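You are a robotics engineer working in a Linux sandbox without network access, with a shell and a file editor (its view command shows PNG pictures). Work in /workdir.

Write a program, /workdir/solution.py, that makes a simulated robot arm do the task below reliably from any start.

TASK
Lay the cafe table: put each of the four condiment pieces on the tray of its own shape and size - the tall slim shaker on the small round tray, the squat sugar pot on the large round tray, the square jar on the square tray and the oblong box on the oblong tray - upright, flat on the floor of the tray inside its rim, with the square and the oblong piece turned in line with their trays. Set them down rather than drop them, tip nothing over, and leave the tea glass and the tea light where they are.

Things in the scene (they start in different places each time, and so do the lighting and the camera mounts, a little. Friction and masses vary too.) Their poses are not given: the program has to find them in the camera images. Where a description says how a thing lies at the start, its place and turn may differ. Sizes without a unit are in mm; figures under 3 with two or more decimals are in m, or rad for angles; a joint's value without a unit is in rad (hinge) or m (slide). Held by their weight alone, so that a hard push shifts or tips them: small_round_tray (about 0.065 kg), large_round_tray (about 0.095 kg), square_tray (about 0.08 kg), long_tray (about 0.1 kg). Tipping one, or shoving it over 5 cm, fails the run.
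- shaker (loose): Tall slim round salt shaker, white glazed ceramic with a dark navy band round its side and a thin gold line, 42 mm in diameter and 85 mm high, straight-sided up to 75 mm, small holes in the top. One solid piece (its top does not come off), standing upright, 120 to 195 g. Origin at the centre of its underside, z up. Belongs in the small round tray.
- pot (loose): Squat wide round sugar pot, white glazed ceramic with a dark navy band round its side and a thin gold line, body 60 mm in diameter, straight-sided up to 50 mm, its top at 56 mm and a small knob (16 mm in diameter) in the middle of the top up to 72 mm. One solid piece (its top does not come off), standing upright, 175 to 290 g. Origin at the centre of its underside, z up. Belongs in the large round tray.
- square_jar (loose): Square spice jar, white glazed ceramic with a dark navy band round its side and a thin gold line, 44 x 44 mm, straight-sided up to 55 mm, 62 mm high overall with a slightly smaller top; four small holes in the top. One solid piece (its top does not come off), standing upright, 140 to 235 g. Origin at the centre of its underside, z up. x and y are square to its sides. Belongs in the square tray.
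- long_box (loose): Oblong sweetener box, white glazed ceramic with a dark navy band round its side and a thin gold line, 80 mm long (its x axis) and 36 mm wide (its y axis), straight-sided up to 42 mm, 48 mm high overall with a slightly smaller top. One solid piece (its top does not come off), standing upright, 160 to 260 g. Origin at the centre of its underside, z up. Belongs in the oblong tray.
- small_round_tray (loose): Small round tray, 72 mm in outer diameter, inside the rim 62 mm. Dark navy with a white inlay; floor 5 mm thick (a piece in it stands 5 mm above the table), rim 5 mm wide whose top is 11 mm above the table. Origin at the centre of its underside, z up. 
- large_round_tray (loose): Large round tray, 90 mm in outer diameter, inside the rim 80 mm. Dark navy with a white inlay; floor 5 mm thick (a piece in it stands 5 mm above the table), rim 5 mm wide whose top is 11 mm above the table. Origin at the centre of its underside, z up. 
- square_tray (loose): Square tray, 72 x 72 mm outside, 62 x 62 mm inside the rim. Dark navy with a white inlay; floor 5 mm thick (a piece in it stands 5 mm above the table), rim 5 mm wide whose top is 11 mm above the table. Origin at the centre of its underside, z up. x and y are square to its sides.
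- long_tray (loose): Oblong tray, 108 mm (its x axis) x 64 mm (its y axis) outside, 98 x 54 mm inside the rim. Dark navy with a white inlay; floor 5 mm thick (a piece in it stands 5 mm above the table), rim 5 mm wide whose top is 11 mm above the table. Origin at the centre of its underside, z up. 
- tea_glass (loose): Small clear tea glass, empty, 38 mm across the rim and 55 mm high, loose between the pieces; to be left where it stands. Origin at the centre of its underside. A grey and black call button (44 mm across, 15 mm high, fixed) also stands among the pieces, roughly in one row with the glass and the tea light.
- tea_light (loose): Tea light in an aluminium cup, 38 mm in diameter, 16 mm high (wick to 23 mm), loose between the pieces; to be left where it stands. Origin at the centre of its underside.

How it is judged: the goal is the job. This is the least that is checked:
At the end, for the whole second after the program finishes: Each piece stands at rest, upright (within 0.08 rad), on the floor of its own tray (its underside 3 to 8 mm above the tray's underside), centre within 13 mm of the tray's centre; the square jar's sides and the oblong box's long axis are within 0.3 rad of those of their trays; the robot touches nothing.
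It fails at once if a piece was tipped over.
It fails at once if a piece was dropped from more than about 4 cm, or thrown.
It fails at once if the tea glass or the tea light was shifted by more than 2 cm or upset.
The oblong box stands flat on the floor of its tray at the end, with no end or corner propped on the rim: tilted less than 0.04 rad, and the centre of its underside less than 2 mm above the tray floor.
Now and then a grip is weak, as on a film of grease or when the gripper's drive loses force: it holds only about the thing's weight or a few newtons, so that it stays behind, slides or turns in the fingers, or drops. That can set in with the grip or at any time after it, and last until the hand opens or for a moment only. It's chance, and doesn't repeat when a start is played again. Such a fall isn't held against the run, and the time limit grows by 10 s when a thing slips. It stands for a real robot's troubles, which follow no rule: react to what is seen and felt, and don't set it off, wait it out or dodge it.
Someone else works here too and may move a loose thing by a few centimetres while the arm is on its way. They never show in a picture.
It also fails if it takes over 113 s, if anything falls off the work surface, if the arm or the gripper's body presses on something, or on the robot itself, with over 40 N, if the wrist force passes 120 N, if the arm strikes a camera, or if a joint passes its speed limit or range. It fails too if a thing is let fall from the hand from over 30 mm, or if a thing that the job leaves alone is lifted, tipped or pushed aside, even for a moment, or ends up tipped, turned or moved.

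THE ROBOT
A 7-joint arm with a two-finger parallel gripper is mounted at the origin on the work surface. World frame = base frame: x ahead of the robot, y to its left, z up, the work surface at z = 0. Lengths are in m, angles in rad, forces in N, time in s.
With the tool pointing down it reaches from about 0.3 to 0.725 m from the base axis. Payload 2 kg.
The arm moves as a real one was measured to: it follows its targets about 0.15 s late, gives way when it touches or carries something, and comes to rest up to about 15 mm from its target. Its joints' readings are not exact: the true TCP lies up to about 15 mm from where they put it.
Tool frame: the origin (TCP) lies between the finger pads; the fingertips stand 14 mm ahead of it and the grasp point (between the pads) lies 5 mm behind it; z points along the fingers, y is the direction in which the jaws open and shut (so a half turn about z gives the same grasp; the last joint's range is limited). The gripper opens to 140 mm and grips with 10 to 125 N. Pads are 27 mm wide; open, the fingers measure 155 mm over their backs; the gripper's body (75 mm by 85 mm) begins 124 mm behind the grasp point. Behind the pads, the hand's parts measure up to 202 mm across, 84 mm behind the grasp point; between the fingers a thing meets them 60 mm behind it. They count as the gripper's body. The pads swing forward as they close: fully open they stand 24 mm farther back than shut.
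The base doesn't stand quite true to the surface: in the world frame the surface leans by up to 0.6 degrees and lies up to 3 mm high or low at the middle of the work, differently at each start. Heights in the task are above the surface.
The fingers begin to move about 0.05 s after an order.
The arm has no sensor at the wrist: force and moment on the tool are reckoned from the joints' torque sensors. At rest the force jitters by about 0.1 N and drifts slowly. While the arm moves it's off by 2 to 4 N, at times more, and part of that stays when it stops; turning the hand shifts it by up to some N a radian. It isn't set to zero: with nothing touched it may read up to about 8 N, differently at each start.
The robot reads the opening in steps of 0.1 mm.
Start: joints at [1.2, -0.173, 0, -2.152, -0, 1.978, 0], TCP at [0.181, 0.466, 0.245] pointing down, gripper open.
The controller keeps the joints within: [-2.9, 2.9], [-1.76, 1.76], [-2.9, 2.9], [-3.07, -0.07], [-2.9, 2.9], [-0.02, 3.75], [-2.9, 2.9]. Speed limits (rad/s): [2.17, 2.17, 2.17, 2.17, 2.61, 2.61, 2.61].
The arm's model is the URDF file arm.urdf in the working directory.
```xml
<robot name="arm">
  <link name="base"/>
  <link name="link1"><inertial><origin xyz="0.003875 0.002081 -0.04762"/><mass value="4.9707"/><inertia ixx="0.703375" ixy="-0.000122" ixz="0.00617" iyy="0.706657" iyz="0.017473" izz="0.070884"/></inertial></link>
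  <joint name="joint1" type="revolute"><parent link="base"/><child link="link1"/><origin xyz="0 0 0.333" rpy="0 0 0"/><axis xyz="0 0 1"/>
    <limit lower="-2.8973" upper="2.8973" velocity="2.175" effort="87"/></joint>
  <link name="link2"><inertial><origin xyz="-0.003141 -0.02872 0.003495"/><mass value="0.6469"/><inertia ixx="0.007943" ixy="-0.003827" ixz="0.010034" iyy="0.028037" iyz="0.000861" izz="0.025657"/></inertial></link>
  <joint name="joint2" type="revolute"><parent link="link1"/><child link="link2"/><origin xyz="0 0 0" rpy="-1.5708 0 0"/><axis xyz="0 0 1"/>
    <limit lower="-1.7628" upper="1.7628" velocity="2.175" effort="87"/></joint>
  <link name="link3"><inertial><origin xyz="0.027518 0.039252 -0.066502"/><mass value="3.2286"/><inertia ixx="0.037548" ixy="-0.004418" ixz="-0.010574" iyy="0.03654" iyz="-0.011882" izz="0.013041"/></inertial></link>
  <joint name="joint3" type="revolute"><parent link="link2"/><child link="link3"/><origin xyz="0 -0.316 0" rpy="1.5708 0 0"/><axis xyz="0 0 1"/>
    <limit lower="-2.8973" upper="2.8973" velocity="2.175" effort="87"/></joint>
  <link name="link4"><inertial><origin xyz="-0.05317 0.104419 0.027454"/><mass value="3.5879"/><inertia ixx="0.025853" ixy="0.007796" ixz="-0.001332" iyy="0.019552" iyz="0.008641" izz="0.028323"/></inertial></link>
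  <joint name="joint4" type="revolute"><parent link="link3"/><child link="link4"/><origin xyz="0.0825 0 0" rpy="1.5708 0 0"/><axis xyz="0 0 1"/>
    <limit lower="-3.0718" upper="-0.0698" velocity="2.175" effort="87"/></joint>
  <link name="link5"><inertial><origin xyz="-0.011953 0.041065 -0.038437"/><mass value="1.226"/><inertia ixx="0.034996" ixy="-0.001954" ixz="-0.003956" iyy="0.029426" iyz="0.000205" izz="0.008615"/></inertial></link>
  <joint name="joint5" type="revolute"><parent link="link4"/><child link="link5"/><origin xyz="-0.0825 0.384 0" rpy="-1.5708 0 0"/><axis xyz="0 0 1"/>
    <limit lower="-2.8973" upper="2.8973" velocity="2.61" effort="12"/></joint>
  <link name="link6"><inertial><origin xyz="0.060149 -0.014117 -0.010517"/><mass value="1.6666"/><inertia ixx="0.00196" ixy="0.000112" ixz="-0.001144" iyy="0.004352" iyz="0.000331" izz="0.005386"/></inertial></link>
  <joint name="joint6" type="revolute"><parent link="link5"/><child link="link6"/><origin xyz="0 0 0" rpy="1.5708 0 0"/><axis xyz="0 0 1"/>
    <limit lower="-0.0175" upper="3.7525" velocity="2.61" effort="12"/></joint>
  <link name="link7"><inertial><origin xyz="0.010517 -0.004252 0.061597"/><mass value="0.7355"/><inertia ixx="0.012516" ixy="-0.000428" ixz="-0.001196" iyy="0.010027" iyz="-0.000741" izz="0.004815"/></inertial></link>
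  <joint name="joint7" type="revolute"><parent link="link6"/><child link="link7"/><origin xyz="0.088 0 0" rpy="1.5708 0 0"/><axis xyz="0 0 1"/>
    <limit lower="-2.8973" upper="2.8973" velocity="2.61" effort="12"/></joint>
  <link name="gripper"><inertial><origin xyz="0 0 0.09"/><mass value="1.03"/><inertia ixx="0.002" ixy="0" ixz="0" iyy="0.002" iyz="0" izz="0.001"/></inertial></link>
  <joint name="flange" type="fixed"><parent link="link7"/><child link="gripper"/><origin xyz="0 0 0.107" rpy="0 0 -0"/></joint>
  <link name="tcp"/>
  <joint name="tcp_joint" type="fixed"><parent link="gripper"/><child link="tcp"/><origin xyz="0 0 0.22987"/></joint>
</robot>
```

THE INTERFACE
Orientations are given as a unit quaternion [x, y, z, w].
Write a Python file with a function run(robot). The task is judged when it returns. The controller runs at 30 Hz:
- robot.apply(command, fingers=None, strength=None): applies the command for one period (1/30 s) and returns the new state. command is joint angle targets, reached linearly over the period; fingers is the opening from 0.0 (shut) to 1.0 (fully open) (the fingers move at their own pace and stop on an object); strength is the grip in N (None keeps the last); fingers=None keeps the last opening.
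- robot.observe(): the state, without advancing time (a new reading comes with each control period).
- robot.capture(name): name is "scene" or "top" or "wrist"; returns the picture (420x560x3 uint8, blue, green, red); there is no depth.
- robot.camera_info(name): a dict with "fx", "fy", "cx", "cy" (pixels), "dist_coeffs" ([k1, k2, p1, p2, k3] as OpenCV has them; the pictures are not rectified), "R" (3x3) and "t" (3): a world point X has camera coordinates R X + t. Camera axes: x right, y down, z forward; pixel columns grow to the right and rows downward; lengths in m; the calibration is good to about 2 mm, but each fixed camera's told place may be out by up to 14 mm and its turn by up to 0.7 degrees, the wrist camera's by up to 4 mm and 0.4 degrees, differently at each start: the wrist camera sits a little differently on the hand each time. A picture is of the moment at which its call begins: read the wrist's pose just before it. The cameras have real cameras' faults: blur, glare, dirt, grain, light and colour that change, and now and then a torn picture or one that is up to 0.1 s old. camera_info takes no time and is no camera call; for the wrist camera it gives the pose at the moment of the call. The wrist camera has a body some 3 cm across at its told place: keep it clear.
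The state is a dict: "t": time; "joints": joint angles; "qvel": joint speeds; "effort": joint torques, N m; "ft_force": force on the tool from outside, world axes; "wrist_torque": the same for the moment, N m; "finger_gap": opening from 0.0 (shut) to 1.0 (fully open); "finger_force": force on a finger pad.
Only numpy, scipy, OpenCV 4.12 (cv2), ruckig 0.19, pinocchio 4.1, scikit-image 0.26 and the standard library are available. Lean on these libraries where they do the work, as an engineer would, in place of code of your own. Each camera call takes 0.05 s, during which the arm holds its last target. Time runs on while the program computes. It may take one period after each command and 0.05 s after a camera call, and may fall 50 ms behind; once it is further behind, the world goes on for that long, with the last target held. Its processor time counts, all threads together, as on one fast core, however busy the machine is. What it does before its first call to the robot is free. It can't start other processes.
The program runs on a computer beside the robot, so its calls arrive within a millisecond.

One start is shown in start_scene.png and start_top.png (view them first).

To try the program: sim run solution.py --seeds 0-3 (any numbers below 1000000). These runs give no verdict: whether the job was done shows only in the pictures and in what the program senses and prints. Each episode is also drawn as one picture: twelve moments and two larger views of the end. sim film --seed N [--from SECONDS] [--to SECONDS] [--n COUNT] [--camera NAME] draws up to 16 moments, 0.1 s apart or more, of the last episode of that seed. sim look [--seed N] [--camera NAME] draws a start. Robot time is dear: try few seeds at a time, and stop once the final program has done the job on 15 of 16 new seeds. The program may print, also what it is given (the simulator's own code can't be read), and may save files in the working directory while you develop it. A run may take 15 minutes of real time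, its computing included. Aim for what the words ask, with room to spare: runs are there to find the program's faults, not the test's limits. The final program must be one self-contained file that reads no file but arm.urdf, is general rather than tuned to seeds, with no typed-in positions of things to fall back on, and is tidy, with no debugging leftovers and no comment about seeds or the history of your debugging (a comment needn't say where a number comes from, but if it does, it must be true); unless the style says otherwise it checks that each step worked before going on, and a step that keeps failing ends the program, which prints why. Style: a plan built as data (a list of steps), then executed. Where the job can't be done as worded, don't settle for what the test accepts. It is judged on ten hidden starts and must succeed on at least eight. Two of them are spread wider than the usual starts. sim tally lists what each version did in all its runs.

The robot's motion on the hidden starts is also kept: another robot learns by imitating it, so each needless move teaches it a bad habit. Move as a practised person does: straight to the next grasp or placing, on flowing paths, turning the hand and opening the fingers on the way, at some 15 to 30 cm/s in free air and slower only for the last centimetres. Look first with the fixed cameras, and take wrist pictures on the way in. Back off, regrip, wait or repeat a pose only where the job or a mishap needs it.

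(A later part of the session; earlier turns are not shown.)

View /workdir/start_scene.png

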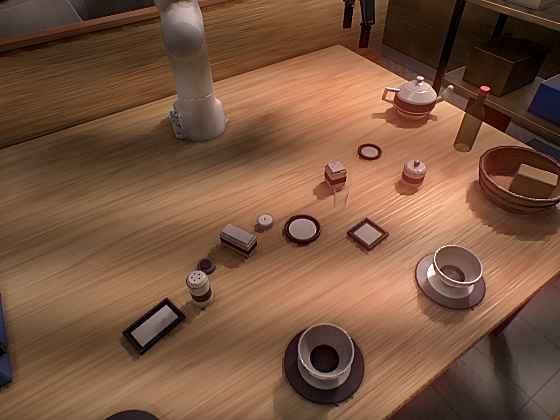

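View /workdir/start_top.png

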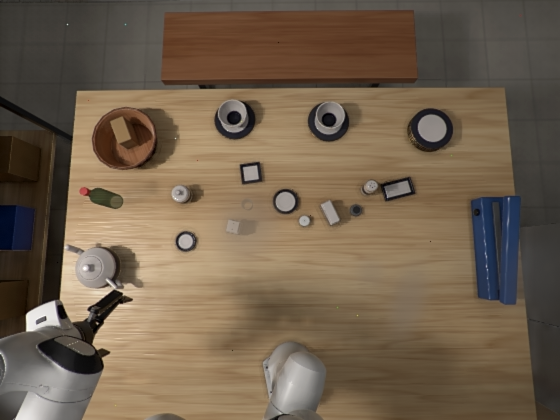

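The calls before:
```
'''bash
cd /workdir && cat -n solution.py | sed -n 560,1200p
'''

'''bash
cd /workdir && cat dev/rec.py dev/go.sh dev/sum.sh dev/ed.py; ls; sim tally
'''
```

```text
   560	        """Brings the reference to rest as soon as it can."""
   561	        for glide in (self.level, self.lift, self.turn, self.tilt):
   562	            glide.run_at(np.zeros(glide.count))
   563	
   564	    def fingers(self, gap, speed):
   565	        self.wanted_opening, self.finger_speed = gap, speed
   566	
   567	    def tick(self, before_picture=False):
   568	        """One control period. The target is held during a picture, so it is set ahead by half of that."""
   569	        now = self.robot.observe()
   570	        until = now["t"] + PERIOD + before_picture * CAPTURE_TIME / 2
   571	        dt = np.clip(until - self.history[-1][0], PERIOD / 4, 2 * PERIOD)
   572	        self.reference = np.concatenate([glide.advance(self.pace * dt) for glide in (self.level, self.lift, self.turn, self.tilt)])
   573	        joints = self.inverse(tool_pose(*self.reference), self.joints)
   574	        speeds, J = (joints - self.joints) / dt, self.jacobian(joints, self.flange)
   575	        self.rub = np.clip(self.rub + (joints - self.joints) / 0.006, -1, 1)
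   576	        torque = (pin.crba(self.model, self.data, joints) @ (speeds - self.joint_speeds) / max(dt, PERIOD)
   577	                  + (self.JOINT_DAMPING + J.T @ self.FLANGE_DAMPING @ J) @ speeds + self.FRICTION * self.rub)
   578	        ahead = self.FEEDFORWARD * np.linalg.solve(self.JOINT_STIFFNESS + J.T @ self.FLANGE_STIFFNESS @ J, torque)
   579	        self.joints, self.joint_speeds = joints, speeds
   580	        self.pace += 0.5 * (min(1.0, self.pace * 0.6 / (np.max(np.abs(speeds) / self.model.velocityLimit) + 1e-6)) - self.pace)
   581	        self.history.append(np.r_[until, joints])
   582	        times, *tracks = np.transpose(self.history)
   583	        error = [np.interp(now["t"] - self.LAG, times, track) for track in tracks] - np.array(now["joints"])
   584	        calm = 1 / (1 + (norm(J[:3] @ speeds) / 0.08) ** 2)
   585	        self.integral += dt * (calm * self.INTEGRAL_GAIN * np.linalg.pinv(J) @ J @ error - (1 - calm) * self.integral)
   586	        self.integral = np.clip(self.integral, -0.06, 0.06)
   587	        command = joints + ahead + self.integral
   588	        self.opening += np.clip(self.wanted_opening - self.opening, -self.finger_speed * dt, self.finger_speed * dt)
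   589	        self.state = self.robot.apply(command, fingers=self.opening / FULL_GAP, strength=GRIP_FORCE)
   590	
   591	    def wait(self, seconds):
   592	        for _ in range(round(seconds / PERIOD)):
   593	            self.tick()
   594	
   595	    def picture(self):
   596	        """A wrist view, and the tool's pose when it was taken."""
   597	        self.tick(before_picture=True)
   598	        info, pose = self.robot.camera_info("wrist"), self.pose
   599	        return View(self.robot.capture("wrist"), info), pose
   600	
   601	
   602	# ------------------------------------------------------------------ planning
   603	
   604	TIP_HEIGHT = {"shaker": 30 * MM, "pot": 22 * MM, "square_jar": 24 * MM, "long_box": 19 * MM}
   605	FINGER_ROOM = 13 * MM     # between each open finger and the piece
   606	HEADROOM = 22 * MM        # over whatever the hand or its load passes
   607	CARRY_ARC = 18 * MM       # how far a carry rises above the line between its ends
   608	REACH_ARC = 40 * MM       # the same for the empty hand
   609	MOST_FAILURES = 4         # of one step
   610	
   611	
   612	@dataclass(frozen=True)
   613	class Step:
   614	    action: str       # the name of a Worker method
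   615	    piece: str | None = None
   616	
   617	
   618	@dataclass
   619	class Grasp:
   620	    cost: float
   621	    yaw: float        # of the hand
   622	    width: float      # of the piece between the pads
   623	
   624	
   625	def hand_cost(piece, spot, yaws, width, poses):
   626	    """For each yaw of the open hand round the piece at this spot: a cost for coming near
   627	    other things and for twisting the wrist."""
   628	    cost = np.zeros(len(yaws))
   629	    turns = np.array([[np.cos(yaws), np.sin(yaws)], [-np.sin(yaws), np.cos(yaws)]]).transpose(2, 0, 1)
   630	    for stand_out, lowest in ((PAD_THICKNESS, TIP_HEIGHT[piece]), (KNUCKLE, TIP_HEIGHT[piece] + PAD_LENGTH)):
   631	        outline = [(x, side * (width / 2 + y)) for x in (-PAD_WIDTH / 2, 0, PAD_WIDTH / 2) for side in (-1, 1)
   632	                   for y in (0, FINGER_ROOM + stand_out)]
   633	        points = spot.translation[:2] + np.array(outline) @ turns
   634	        for name, pose in poses.items():
   635	            if name != piece and SHAPES[name].height > lowest - 7 * MM:
   636	                room = distance_to(SHAPES[name], pose, points).min(axis=1)
   637	                cost += np.square(np.maximum(18 * MM - room, 0) / (10 * MM))
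   638	    twist = np.abs(yaws - np.arctan2(spot.translation[1], spot.translation[0]))
   639	    return cost + 0.03 * twist ** 2 + 100 * (twist > 2.5)
   640	
   641	
   642	def hand_yaws(piece, base, period):
   643	    """The yaws that the hand may take when its piece must be at yaw base, up to its symmetry."""
   644	    period = period or np.pi / 18
   645	    return wrap(base, period) + period * np.arange(-round(np.pi / period), round(np.pi / period) + 1)
   646	
   647	
   648	def choose_release(piece, poses, yaw, turn_in_hand, width):
   649	    """The best yaw of the hand over the tray, when it comes with this yaw: (cost, yaw)."""
   650	    shape, tray = SHAPES[piece], poses[TRAY_OF[piece]]
   651	    yaws = hand_yaws(piece, yaw if shape.round else yaw_of(tray) - turn_in_hand, shape.period)
   652	    costs = hand_cost(piece, tray, yaws, width, poses) + 0.15 * np.abs(yaws - yaw)
   653	    return costs.min(), yaws[costs.argmin()]
   654	
   655	
   656	def choose_grasp(piece, poses, yaw):
   657	    """The grasp with room for the fingers at both ends and the least turning from this yaw."""
   658	    shape, pose = SHAPES[piece], poses[piece]
   659	    ways = [(0.0, shape.width, 0.0)] + [(np.pi / 2, shape.length, 0.8)] * (shape.length != shape.width)
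   660	    grasps = []
   661	    for turn, width, handicap in ways:
   662	        yaws = hand_yaws(piece, yaw if shape.round else yaw_of(pose) - turn, shape.period)
   663	        costs = hand_cost(piece, pose, yaws, width, poses) + 0.15 * np.abs(yaws - yaw) + handicap
   664	        for i in np.argsort(costs)[:1 if shape.round else 2]:
   665	            grasps.append(Grasp(costs[i] + choose_release(piece, poses, yaws[i], turn, width)[0], yaws[i], width))
   666	    return min(grasps, key=lambda grasp: grasp.cost)
   667	
   668	
   669	def carry_radius(piece):
   670	    """Things nearer than this to a carried piece's centre are passed over."""
   671	    shape = SHAPES[piece]
   672	    return np.hypot(shape.length, 0 if shape.round else shape.width) / 2 + 27 * MM
   673	
   674	
   675	def steps_for(piece):
   676	    return [Step("pick", piece), Step("place", piece), Step("check", piece)]
   677	
   678	
   679	def make_plan(poses, start):
   680	    """The steps, in the order that makes for short moves and leaves the fingers room."""
   681	    @cache
   682	    def grasp_cost(piece, done):
   683	        then = {name: poses[TRAY_OF[name]] if name in done else pose for name, pose in poses.items()}
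   684	        return choose_grasp(piece, then, np.arctan2(*poses[piece].translation[1::-1])).cost
   685	
   686	    def cost(order):
   687	        origins = [start] + [poses[TRAY_OF[piece]] for piece in order]
   688	        return sum(apart(origin, poses[piece]) + grasp_cost(piece, frozenset(order[:i]))
   689	                   for i, (piece, origin) in enumerate(zip(order, origins)))
   690	
   691	    order = min(itertools.permutations(TRAY_OF), key=cost)
   692	    return [step for piece in order for step in steps_for(piece)] + [Step("inspect")]
   693	
   694	
   695	# ------------------------------------------------------------------ doing the job
   696	
   697	
   698	def tilt_in_hand(pose):
   699	    """How far a piece at this pose in the tool frame has turned about the jaws' axis."""
   700	    return np.arctan2(-pose.rotation[0, 2], -pose.rotation[2, 2])
   701	
   702	
   703	def misfit(piece, pose, tray):
   704	    """How far the piece's foot reaches beyond the floor of its tray; negative if it is inside."""
   705	    foot = transform(pose, SHAPES[piece].ring(0.0)[0])[:, :2]
   706	    return distance_to(SHAPES[TRAY_OF[piece]], tray, foot).max() + RIM_WIDTH
   707	
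   708	
   709	class Table:
   710	    """The map of the table, kept in the frame of the arm's own joint readings."""
   711	
   712	    def __init__(self, poses, fixed):
   713	        self.poses = poses
   714	        self.extrinsics = [view.extrinsic for view in fixed]
   715	        self.drift = np.zeros(3)      # of the map, since the fixed cameras made it
   716	        self.anchored = False         # whether wrist pictures have tied it to the arm yet
   717	        self.sightings = {}           # from the last wrist picture
   718	        self.laid = set()
   719	
   720	    def bodies(self, *but):
   721	        return [SHAPES[name].body(pose) for name, pose in self.poses.items() if name not in but]
   722	
   723	    def align(self, fixed):
   724	        """Puts new views from the fixed cameras into the map's frame."""
   725	        for view, extrinsic in zip(fixed, self.extrinsics):
   726	            view.extrinsic = extrinsic * upright(*-self.drift)
   727	        return fixed
   728	
   729	    def sight(self, name, view):
   730	        """Where a wrist view shows a thing, or None. Somebody may have moved it a little."""
   731	        shape, known = SHAPES[name], self.poses[name]
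   732	        under = [tray for tray in names_of("tray") if shape.kind == "piece" and apart(self.poses[tray], known) < 0.08]
   733	        view = view.without(self.bodies(name, *under))
   734	        spread = standing(shape, 6 * MM if shape.kind == "tray" else 3 * MM)
   735	        guess = self.sightings.get(name, known)
   736	        guess = upright(*guess.translation[:2], known.translation[2], yaw_of(guess))
   737	        fit = locate(shape, [guess], view, spread, 12 * MM if self.anchored else 30 * MM)
   738	        if fit.score < 0.65 and fit.visible > 0.3:
   739	            guesses = turned(known, (0, -0.2, 0.2, -0.4, 0.4) if shape.period else (0,))
   740	            far = locate(shape, guesses, view, spread, 60 * MM, 3 * MM)
   741	            fit = far if far.score > max(fit.score + 0.1, 0.65) else fit
   742	        dbg('sight', name, fit.score, fit, view, known)
   743	        return fit.pose if fit.score > 0.55 and fit.visible > 0.22 else None
   744	
   745	    def update(self, view, focus):
   746	        """Brings the map up to date from a wrist view, and returns the names of the things measured."""
   747	        def in_picture(name):
   748	            pixel = view.project(self.poses[name].act(SHAPES[name].side * UP))
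   749	            return np.all(np.abs(pixel - view.K[:2, 2]) < view.K[:2, 2] - 25)
   750	
   751	        free = [name for piece, tray in TRAY_OF.items() if piece not in self.laid for name in (piece, tray)
   752	                if name in self.poses and in_picture(name)]
   753	        nearest = sorted(free, key=lambda name: apart(self.poses[name], self.poses[focus]))[:3]
   754	        seen = {name: pose for name in nearest if (pose := self.sight(name, view)) is not None}
   755	        # A picture may be late or torn, so a jump counts only when two pictures agree on it.
   756	        sure = {name: pose for name, pose in seen.items() if apart(pose, self.poses[name]) < 6 * MM
   757	                or name in self.sightings and apart(pose, self.sightings[name]) < 6 * MM
   758	                or not self.anchored and len(seen) > 1}
   759	        self.sightings = seen
   760	        if not sure:
   761	            return sure
   762	        # What the things have shifted in common is the arm's error, and holds for all the others.
   763	        shifts = np.array([pose.translation - self.poses[name].translation for name, pose in sure.items()])
   764	        outvoted = self.anchored and len(sure) < 3 and np.abs(shifts[:, :2]).max() > 10 * MM
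   765	        common = np.median(np.vstack([shifts, np.zeros(((3 - len(sure)) * outvoted, 3))]), axis=0)
   766	        common[2] = 0.35 * np.average(shifts[:, 2], weights=[1.0 if SHAPES[name].kind == "tray" else 0.3 for name in sure])
   767	        self.drift, self.anchored = self.drift + common, True
   768	        for name, pose in self.poses.items():
   769	            self.poses[name] = upright(*common) * pose
   770	        for name, pose in sure.items():    # one picture tells the direction better than the distance
   771	            level, height = self.poses[name].translation[2], SHAPES[name].side
   772	            x, y, _ = view.on_plane(view.project(pose.act(height * UP))[None], level + height)[0]
   773	            self.poses[name] = upright(x, y, level, yaw_of(pose))
   774	        return sure
   775	
   776	    def clear_height(self, start, goal, radius, ignore=None, climb=0.0):
   777	        """The height to pass over everything near a straight way, when climbing at some slope."""
   778	        way, gone = np.linspace(start[:2], goal[:2], 40), np.linspace(0, norm(goal[:2] - start[:2]), 40)
   779	        height = self.drift[2] + (0.0 if "tea_glass" in self.poses else SHAPES["tea_glass"].height)
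   780	        for name, pose in self.poses.items():
   781	            near = distance_to(SHAPES[name], pose, way) < radius
   782	            if name != ignore and near.any():
   783	                height = max(height, SHAPES[name].body(pose)[:, 2].max() - climb * gone[near.argmax()])
   784	        return height
   785	
   786	
   787	@dataclass
   788	class Load:
   789	    """The piece in the hand."""
   790	    name: str
   791	    pose: pin.SE3         # in the tool frame
   792	    gap: float            # the fingers' opening on it
   793	    felt_slack: bool = False   # whether the pads' force has dipped
   794	    slid: bool = False         # whether it has been seen to slide or turn in the fingers
   795	
   796	
   797	class Worker:
   798	    """Carries out the steps of a plan."""
   799	    PICTURE_INTERVAL = 0.24
   800	
   801	    def __init__(self, arm, table):
   802	        self.arm, self.table, self.poses = arm, table, table.poses
   803	        self.load = None
   804	        self.last_picture = -np.inf
   805	
   806	    # ---- seeing and feeling
   807	
   808	    def picture_due(self):
   809	        return self.arm.time - self.last_picture > self.PICTURE_INTERVAL
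   810	
   811	    def wrist_view(self, first_of_load=False):
   812	        """A wrist view with the fingers and their load masked. It keeps track of the load."""
   813	        view, hand = self.arm.picture()
   814	        self.last_picture = self.arm.time
   815	        hidden = [transform(hand, body) for body in finger_bodies(self.arm.gap)]
< truncated lines 257-322 >
...ay) / SPEED + 0.1), 0.5, 1.25)
   882	                if arm.reference[2] > gate + arc:
   883	                    arc = arm.reference[2] - gate
   884	                    slope = min(slope, arc / max(norm(way), MM))
   885	            height = max(table.clear_height(here, goal, radius, focus) + below + HEADROOM, gate + min(arc, slope * norm(way)))
   886	            arm.lift.aim(height)
   887	            if crossing:
   888	                arm.aim(goal)
   889	                if opening:
   890	                    arm.fingers(opening(), 0.1)
   891	            off = norm(goal[:2] - here[:2])
   892	            funnel = np.clip(4 * MM + 0.4 * (arm.reference[2] - gate), 4 * MM, 12 * MM)
   893	            if crossing and confirmed and norm(way) < funnel and np.abs(goal[3:] - arm.reference[3:]).max() < 12 * funnel:
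   894	                return
   895	            measured = self.carry_on(focus, self.load is not None or norm(way) < 0.25)
   896	            if measured is not None:
   897	                confirmed = off < 0.07 and (measured or confirmed and focus not in table.sightings)
   898	                misses = misses + 1 if off < 0.01 and not measured else 0
   899	            if misses > 3 or arm.time - start > 9:
   900	                raise Mishap(f"the {focus} is not where it was last seen", [Step("find", focus), self.step])
   901	
   902	    def rise(self, height):
   903	        """Lifts the hand straight up, and returns when it is nearly there."""
   904	        self.arm.lift.aim(max(height, self.arm.reference[2]))
   905	        while self.arm.reference[2] < height - 3 * MM:
   906	            self.arm.tick()
   907	
   908	    def lower_load(self, aim, focus):
   909	        """Lowers the load until it is felt to stand."""
   910	        arm, forces, start, first_goal = self.arm, deque(maxlen=12), self.arm.time, aim()[0]
   911	        while arm.time - start < 5:
   912	            goal, _ = aim()
   913	            above = arm.pose.translation[2] - goal[2]
   914	            if norm((goal - first_goal)[:2]) > 8 * MM:
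   915	                raise Mishap(f"the {self.load.name} is no longer over its place")
   916	            arm.aim(goal)
   917	            arm.lift.run_at(-np.clip(2.6 * (arm.reference[2] - goal[2]), 0.028, 0.15))
   918	            self.carry_on(focus, above > 12 * MM)
   919	            forces.append(arm.state["ft_force"][2])
   920	            dbg('down', above * 1000, (arm.pose.translation - arm.reference[:3]) * 1000, arm.state["ft_force"])
   921	            if forces[-1] > np.median(forces) + (3.5 if above < 12 * MM else 7) or above < -16 * MM:
   922	                break
   923	        dbg('contact', self.load.name, (arm.pose.translation - goal[:3]) * 1000, self.table.drift * 1000)
   924	        arm.lift.aim(arm.pose.translation[2])
   925	
   926	    def let_go(self, level):
   927	        """Opens the fingers, leaving the load on a surface at this height."""
   928	        arm, load = self.arm, self.load
   929	        pose = arm.pose * load.pose
   930	        self.load, self.poses[load.name] = None, upright(*pose.translation[:2], level, yaw_of(pose))
   931	        arm.opening = arm.gap
   932	        arm.fingers(load.gap + 2 * FINGER_ROOM - 2 * MM, 0.08)
   933	        for _ in range(15):
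   934	            if arm.gap < load.gap + 12 * MM:
   935	                arm.tick()
   936	
   937	    # ---- the steps
   938	
   939	    def do(self, step):
   940	        self.step = step
   941	        getattr(self, step.action)(step.piece)
   942	
   943	    def pick(self, piece):
   944	        arm, shape = self.arm, SHAPES[piece]
   945	        self.table.laid.discard(piece)
   946	        grasp, chosen_for = choose_grasp(piece, self.poses, arm.reference[3]), self.poses[piece]
   947	
   948	        def aim():
   949	            nonlocal grasp, chosen_for
   950	            pose = self.poses[piece]
   951	            if apart(pose, chosen_for) > 0.02:
   952	                grasp, chosen_for = choose_grasp(piece, self.poses, grasp.yaw), pose
   953	            yaw = grasp.yaw + wrap(yaw_of(pose) - yaw_of(chosen_for), shape.period)
   954	            z = pose.translation[2] + TIP_HEIGHT[piece] + tip_ahead(grasp.width)
   955	            return np.r_[pose.translation[:2], z, yaw, 0.0], tip_ahead(grasp.width)
   956	
   957	        if np.any(np.abs(aim()[0] - arm.reference) > [4 * MM, 4 * MM, 0.06, 0.08, 0.05]) or arm.wanted_opening < grasp.width + FINGER_ROOM:
   958	            self.travel(piece, aim, grasp.width / 2 + 40 * MM, REACH_ARC, lambda: grasp.width + 2 * FINGER_ROOM)
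   959	        forces, start, first_goal = deque(maxlen=10), arm.time, aim()[0]
   960	        while arm.time - start < 3:
   961	            goal, _ = aim()
   962	            above, off = arm.pose.translation[2] - goal[2], norm(goal[:2] - arm.pose.translation[:2])
   963	            if above < 9 * MM and off < 4 * MM:
   964	                break
   965	            arm.aim(goal)
   966	            if arm.reference[2] - goal[2] > 12 * MM:
   967	                arm.lift.run_at(-np.clip(2.4 * (arm.reference[2] - goal[2]) + 0.01, 0, 0.15))
   968	            else:
   969	                arm.lift.aim(goal[2])
   970	            self.carry_on(piece, above > 0.02)
   971	            forces.append(arm.state["ft_force"][2])
   972	            if forces[-1] > np.median(forces) + 7 or norm((goal - first_goal)[:2]) > 11 * MM:
   973	                raise Mishap(f"the way down to the {piece} was not clear", [Step("find", piece), self.step])
   974	        arm.lift.aim(goal[2])
   975	        dbg('grasp', piece, (arm.pose.translation - goal[:3]) * 1000, self.table.drift * 1000)
   976	        arm.fingers(grasp.width - 14 * MM, 0.09)
   977	        gaps = deque([np.inf] * 3, maxlen=3)
   978	        while arm.opening > arm.wanted_opening or gaps[0] - gaps[-1] > 0.3 * MM:
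   979	            arm.tick()
   980	            gaps.append(arm.gap)
   981	        dbg('closed', arm.gap, arm.state['finger_force'])
   982	        if abs(arm.gap - grasp.width) > 5 * MM:
   983	            raise Mishap(f"the fingers closed to {arm.gap / MM:.0f} mm, not on the {piece}", [Step("find", piece), self.step])
   984	        self.load = Load(piece, arm.pose.actInv(self.poses.pop(piece)), arm.gap)
   985	        # The lift begins straight up, and a picture shows whether the piece comes along.
   986	        base = arm.pose.translation[2]
   987	        clear = self.table.clear_height(arm.reference, self.poses[TRAY_OF[piece]].translation, carry_radius(piece))
   988	        arm.lift.aim(base + max(clear - self.table.drift[2] + HEADROOM, 23 * MM + CARRY_ARC))
   989	        self.wrist_view(first_of_load=True)
   990	        while arm.pose.translation[2] < base + 8 * MM and not self.grip_is_weak() and arm.time - start < 6:
   991	            self.carry_on(piece, look=False)
   992	        self.wrist_view()
   993	        if self.grip_is_weak():
   994	            raise Mishap(f"the grip on the {piece} is weak", [Step("put_down", piece), self.step])
   995	
   996	    def put_down(self, piece):
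   997	        """Sets the piece down at once and opens the hand, ready for a new grip."""
   998	        arm, load, level = self.arm, self.load, self.table.drift[2]
   999	        arm.halt()
  1000	        spot, yaw = arm.level.stopping_point, arm.turn.stopping_point
  1001	
  1002	        def aim():
  1003	            below = arm.pose.translation[2] - SHAPES[piece].body(arm.pose * load.pose)[:, 2].min()
  1004	            return np.r_[spot, level + below, yaw, 0.0], below
  1005	
  1006	        if arm.pose.translation[2] - aim()[0][2] > 8 * MM:
  1007	            self.lower_load(aim, TRAY_OF[piece])
  1008	        self.let_go(level)
  1009	
  1010	    def place(self, piece):
  1011	        arm, load, tray, shape = self.arm, self.load, TRAY_OF[piece], SHAPES[piece]
  1012	        turn_in_hand = yaw_of(arm.pose * load.pose) - yaw_of(arm.pose)
  1013	        release, chosen_for = choose_release(piece, self.poses, arm.reference[3], turn_in_hand, load.gap)[1], self.poses[tray]
  1014	
  1015	        def aim():
  1016	            nonlocal release, chosen_for
  1017	            pose = self.poses[tray]
  1018	            if apart(pose, chosen_for) > 0.02:
  1019	                release, chosen_for = choose_release(piece, self.poses, release, turn_in_hand, load.gap)[1], pose
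  1020	            tilt = tilt_in_hand(load.pose)
  1021	            pitch = np.clip(-tilt, -0.45, 0.45) if abs(tilt) > 0.1 else 0.0
  1022	            yaw = release + wrap(yaw_of(pose) - yaw_of(tool_pose(0, 0, 0, release, pitch) * load.pose), shape.period)
  1023	            hanging = tool_pose(0, 0, 0, yaw, pitch) * load.pose
  1024	            below = -shape.body(hanging)[:, 2].min()
  1025	            return np.r_[(pose.translation - hanging.translation)[:2], pose.translation[2] + TRAY_FLOOR + below, yaw, pitch], below
  1026	
  1027	        def aim_unless_slipping():
  1028	            spot = arm.level.stopping_point
  1029	            if (self.grip_is_weak() and norm(spot - self.poses[tray].translation[:2]) > 0.12 and abs(tilt_in_hand(load.pose)) < 0.15
  1030	                    and all(distance_to(SHAPES[name], pose, spot) > carry_radius(piece) for name, pose in self.poses.items())):
  1031	                raise Mishap(f"the {piece} is slipping", [Step("put_down", piece), Step("pick", piece), self.step])
  1032	            return aim()
  1033	
  1034	        self.travel(tray, aim_unless_slipping, carry_radius(piece), CARRY_ARC)
  1035	        self.lower_load(aim, tray)
  1036	        dbg('misfit', misfit(piece, arm.pose * load.pose, self.poses[tray]) * 1000)
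  1037	        if misfit(piece, arm.pose * load.pose, self.poses[tray]) > -2 * MM:
  1038	            raise Mishap(f"the {piece} came down too near the rim")
  1039	        self.let_go(self.poses[tray].translation[2] + TRAY_FLOOR)
  1040	        self.table.laid.add(piece)
  1041	
  1042	    def check(self, piece):
  1043	        """Looks at the piece on its tray while the hand rises from it."""
  1044	        arm, shape, tray = self.arm, SHAPES[piece], self.poses[TRAY_OF[piece]]
  1045	        top = tray.translation[2] + TRAY_FLOOR + shape.height + tip_ahead(arm.gap)
  1046	        arm.lift.aim(top + REACH_ARC)
  1047	        while arm.reference[2] < top - 15 * MM:
  1048	            arm.tick()
  1049	        for _ in range(3):
  1050	            view = self.wrist_view()
  1051	            fit = locate(shape, [self.poses[piece]], view, standing(shape, 8 * MM), 10 * MM)
  1052	            dbg('check', piece, fit.score, fit, view, self.poses[piece])
  1053	            dbg('misfit', misfit(piece, fit.pose, tray) * 1000)
  1054	            if fit.score > 0.5 and misfit(piece, fit.pose, tray) < 0:
  1055	                return
  1056	        raise Mishap(f"the {piece} does not stand inside its tray", [Step("find", piece), *steps_for(piece)])
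  1057	
  1058	    def find(self, name):
  1059	        """Rises for an overview, and looks for a thing that is not where it should be."""
  1060	        arm, table, shape = self.arm, self.table, SHAPES[name]
  1061	        arm.halt()
  1062	        if not self.load:
  1063	            arm.fingers(max(arm.gap, shape.width) + FINGER_ROOM, 0.1)
  1064	        self.rise(table.drift[2] + 0.15)
  1065	        arm.wait(0.3)
  1066	        wrist = self.wrist_view()
  1067	        views = [wrist] + [view.without(arm.bodies()) for view in table.align(fixed_views(arm.robot, 1))]
  1068	        fits = []
  1069	        for view in views:
  1070	            view = view.without(table.bodies(name, *(names_of("tray") if shape.kind == "piece" else ())), 1)
  1071	            places = [*view.without(table.bodies(name)).blobs(table.drift[2] + shape.height / 2, 3), self.poses[name].translation[:2]]
  1072	            for place in places:
  1073	                guesses = all_turns(shape, upright(*place, table.drift[2]))
  1074	                fits.append(locate(shape, guesses, view, standing(shape, 3 * MM), 27 * MM, 3 * MM))
  1075	                dbg('find', name, fits[-1].score, fits[-1], view, self.poses[name])
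  1076	        best = max(fits, key=lambda fit: fit.score * min(fit.visible / 0.6, 1))
  1077	        if best.score < 0.66:
  1078	            raise Mishap(f"the {name} is not to be seen standing anywhere")
  1079	        self.poses[name] = best.pose
  1080	        table.sightings.clear()
  1081	
  1082	    def inspect(self, _):
  1083	        """A last look with the fixed cameras, in case something was moved after it was laid."""
  1084	        arm, table = self.arm, self.table
  1085	        self.rise(table.clear_height(arm.reference, arm.reference, 0.06) + tip_ahead(arm.gap) + HEADROOM)
  1086	        arm.wait(0.2)
  1087	        scene = table.align(fixed_views(arm.robot, 1))[1].without(arm.bodies())
  1088	        for piece, tray in TRAY_OF.items():
  1089	            fits = {}
  1090	            for name in (piece, tray):
  1091	                shape = SHAPES[name]
  1092	                view = scene.without(table.bodies(name, tray), 1)
  1093	                fit = locate(shape, all_turns(shape, self.poses[name]), view, standing(shape), 45 * MM, 3 * MM)
  1094	                dbg('inspect', name, fit.score, fit, view, self.poses[name])
  1095	                if fit.score > 0.7 and fit.visible > (0.7 if name == piece else 0.2):
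  1096	                    fits[name] = fit.pose
  1097	            if len(fits) == 2:
  1098	                dbg('misfit', misfit(piece, fits[piece], fits[tray]) * 1000)
  1099	            if len(fits) == 2 and misfit(piece, fits[piece], fits[tray]) > 3 * MM:
  1100	                self.poses.update(fits)
  1101	                raise Mishap(f"the {piece} is off its tray", [*steps_for(piece), self.step])
  1102	
  1103	
  1104	def run(robot):
  1105	    arm = Arm(robot)
  1106	    for tries_left in (2, 1, 0):
  1107	        try:
  1108	            views = fixed_views(robot, 3)
  1109	            table = Table(survey(views), views)
  1110	            break
  1111	        except Mishap as mishap:
  1112	            if not tries_left:
  1113	                print(f"Giving up: {mishap}")
  1114	                return
  1115	    worker, plan, failures = Worker(arm, table), deque(make_plan(table.poses, arm.pose)), Counter()
  1116	    while plan:
  1117	        step = plan.popleft()
  1118	        try:
  1119	            worker.do(step)
  1120	        except Mishap as mishap:
  1121	            print(f"{arm.time:.1f} s, {step.action}: {mishap}")
  1122	            failures[step] += 1
  1123	            if failures[step] == MOST_FAILURES:
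  1124	                print(f"Giving up: the step '{step.action}' failed {MOST_FAILURES} times")
  1125	                arm.halt()
  1126	                arm.wait(0.5)
  1127	                return
  1128	            plan.extendleft(reversed(mishap.remedy or [step]))
  1129	    print(f"The table is laid after {arm.time:.1f} s")
```

```text

import pickle as _pk, traceback as _tb, time as _tm
_DBG=[]
def dbg(kind,*a):
    t=_ARM[0].time
    if kind in('sight','held','check','find','inspect'):
        name,score,fit,view,prior=a
        _DBG.append((kind,t,name,score,fit.pose.homogeneous,fit.score,fit.visible,view.extrinsic.homogeneous,prior.homogeneous))
    else: _DBG.append((kind,t,*a))
class _Rec:
    def __init__(s,r): s.r=r; s.log=[]; s.pics=[]
    def observe(s): return s.r.observe()
    def camera_info(s,n): return s.r.camera_info(n)
    def capture(s,n):
        st=s.r.observe(); c=s.r.camera_info(n); im=s.r.capture(n); s.pics.append((n,st,c,im)); return im
    def apply(s,c,fingers=None,strength=None):
        st=s.r.apply(c,fingers=fingers,strength=strength); s.log.append((np.array(c),fingers,st,_ARM[0].reference.copy() if _ARM else None)); return st
_ARM=[]
_ai=Arm.__init__
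def _init(self,r): _ai(self,r); _ARM.append(self)
Arm.__init__=_init
_run=run
def run(robot):
    r=_Rec(robot)
    try: _run(r)
    except Exception: print(_tb.format_exc())
    for n in('top','scene','wrist'): r.capture(n)
    k=int(abs(robot.camera_info('top')['t'][0])*1e7)%100000
    print('key',k)
    P=r.pics[:6]+r.pics[6:][-125:] if len(r.pics)>131 else r.pics
    P=[(n,s,c,cv2.imencode('.jpg',im,[1,98,cv2.IMWRITE_JPEG_SAMPLING_FACTOR,cv2.IMWRITE_JPEG_SAMPLING_FACTOR_444])[1]) for n,s,c,im in r.pics]
    class _J:
        def __init__(s,b): s.b=b
        def __reduce__(s): return cv2.imdecode,(s.b,1)
    _pk.dump((r.log,[(n,s,c,_J(b)) for n,s,c,b in P],_DBG),open(f'/workdir/data/r_{k}.pkl','wb'))
#!/bin/bash
cd /workdir; cat solution.py dev/rec.py > trial.py
sim run trial.py --seeds $1 > data/out.txt; cat data/out.txt
awk '/^seed [0-9]+:/{s=$2; sub(":","",s)} /^ *key /{system("mv data/r_"$2".pkl data/run_"s".pkl")}' data/out.txt
for s in $@; do echo == $s; python3 dev/an.py $s contact,misfit,check,moved,grasp | awk '$2=="moved"{if($3>m)m=$3; if($4=="True")f="SLACK"} $2=="grasp"{m=0;f=""} $2=="contact"{printf "\n%s moved %.1f %s", $0,m,f} $2=="misfit"{printf " mis %.1f",$3} $2=="check"{printf " %s",$4} END{print ""}'; done
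class Ed:
    def __init__(s,p='/workdir/solution.py'): s.p=p; s.s=open(p).read()
    def rep(s,a,b):
        assert s.s.count(a)==1,(a,s.s.count(a)); s.s=s.s.replace(a,b)
    def between(s,a,b,new):
        i=s.s.index(a); j=s.s.index(b,i) if b else len(s.s); s.s=s.s[:i]+new+s.s[j:]
    def save(s): open(s.p,'w').write(s.s)
arm.urdf
data
dev
pics
solution.py
start_scene.png
start_top.png
trial.py
version 1, dev/probe0.py: 2 runs, on seeds 0-1; peak wrist force 0 N, highest fall 0 mm, largest shift of a thing to be left alone 0 mm
version 2, dev/probe1.py: 1 runs, on seeds 0; peak wrist force 2 N, highest fall 0 mm, largest shift of a thing to be left alone 0 mm
version 3, dev/probe0.py: 16 runs, on seeds 0-15; peak wrist force 0 N, highest fall 0 mm, largest shift of a thing to be left alone 0 mm
version 4, trial.py: 1 runs, on seeds 0; peak wrist force 32 N, highest fall 2 mm, largest shift of a thing to be left alone 0 mm
version 5, trial.py: 1 runs, on seeds 0; peak wrist force 8 N, highest fall 0 mm, largest shift of a thing to be left alone 0 mm
version 6, trial.py: 4 runs, on seeds 0-3; peak wrist force 9 N, highest fall 0 mm, largest shift of a thing to be left alone 0 mm
version 7, trial.py: 4 runs, on seeds 4-7; peak wrist force 16 N, highest fall 1 mm, largest shift of a thing to be left alone 0 mm
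version 8, trial.py: 4 runs, on seeds 8-11; peak wrist force 10 N, highest fall 0 mm, largest shift of a thing to be left alone 0 mm
version 9, trial.py: 4 runs, on seeds 12-15; peak wrist force 11 N, highest fall 83 mm, largest shift of a thing to be left alone 19 mm
The program as it stands hasn't run.
```

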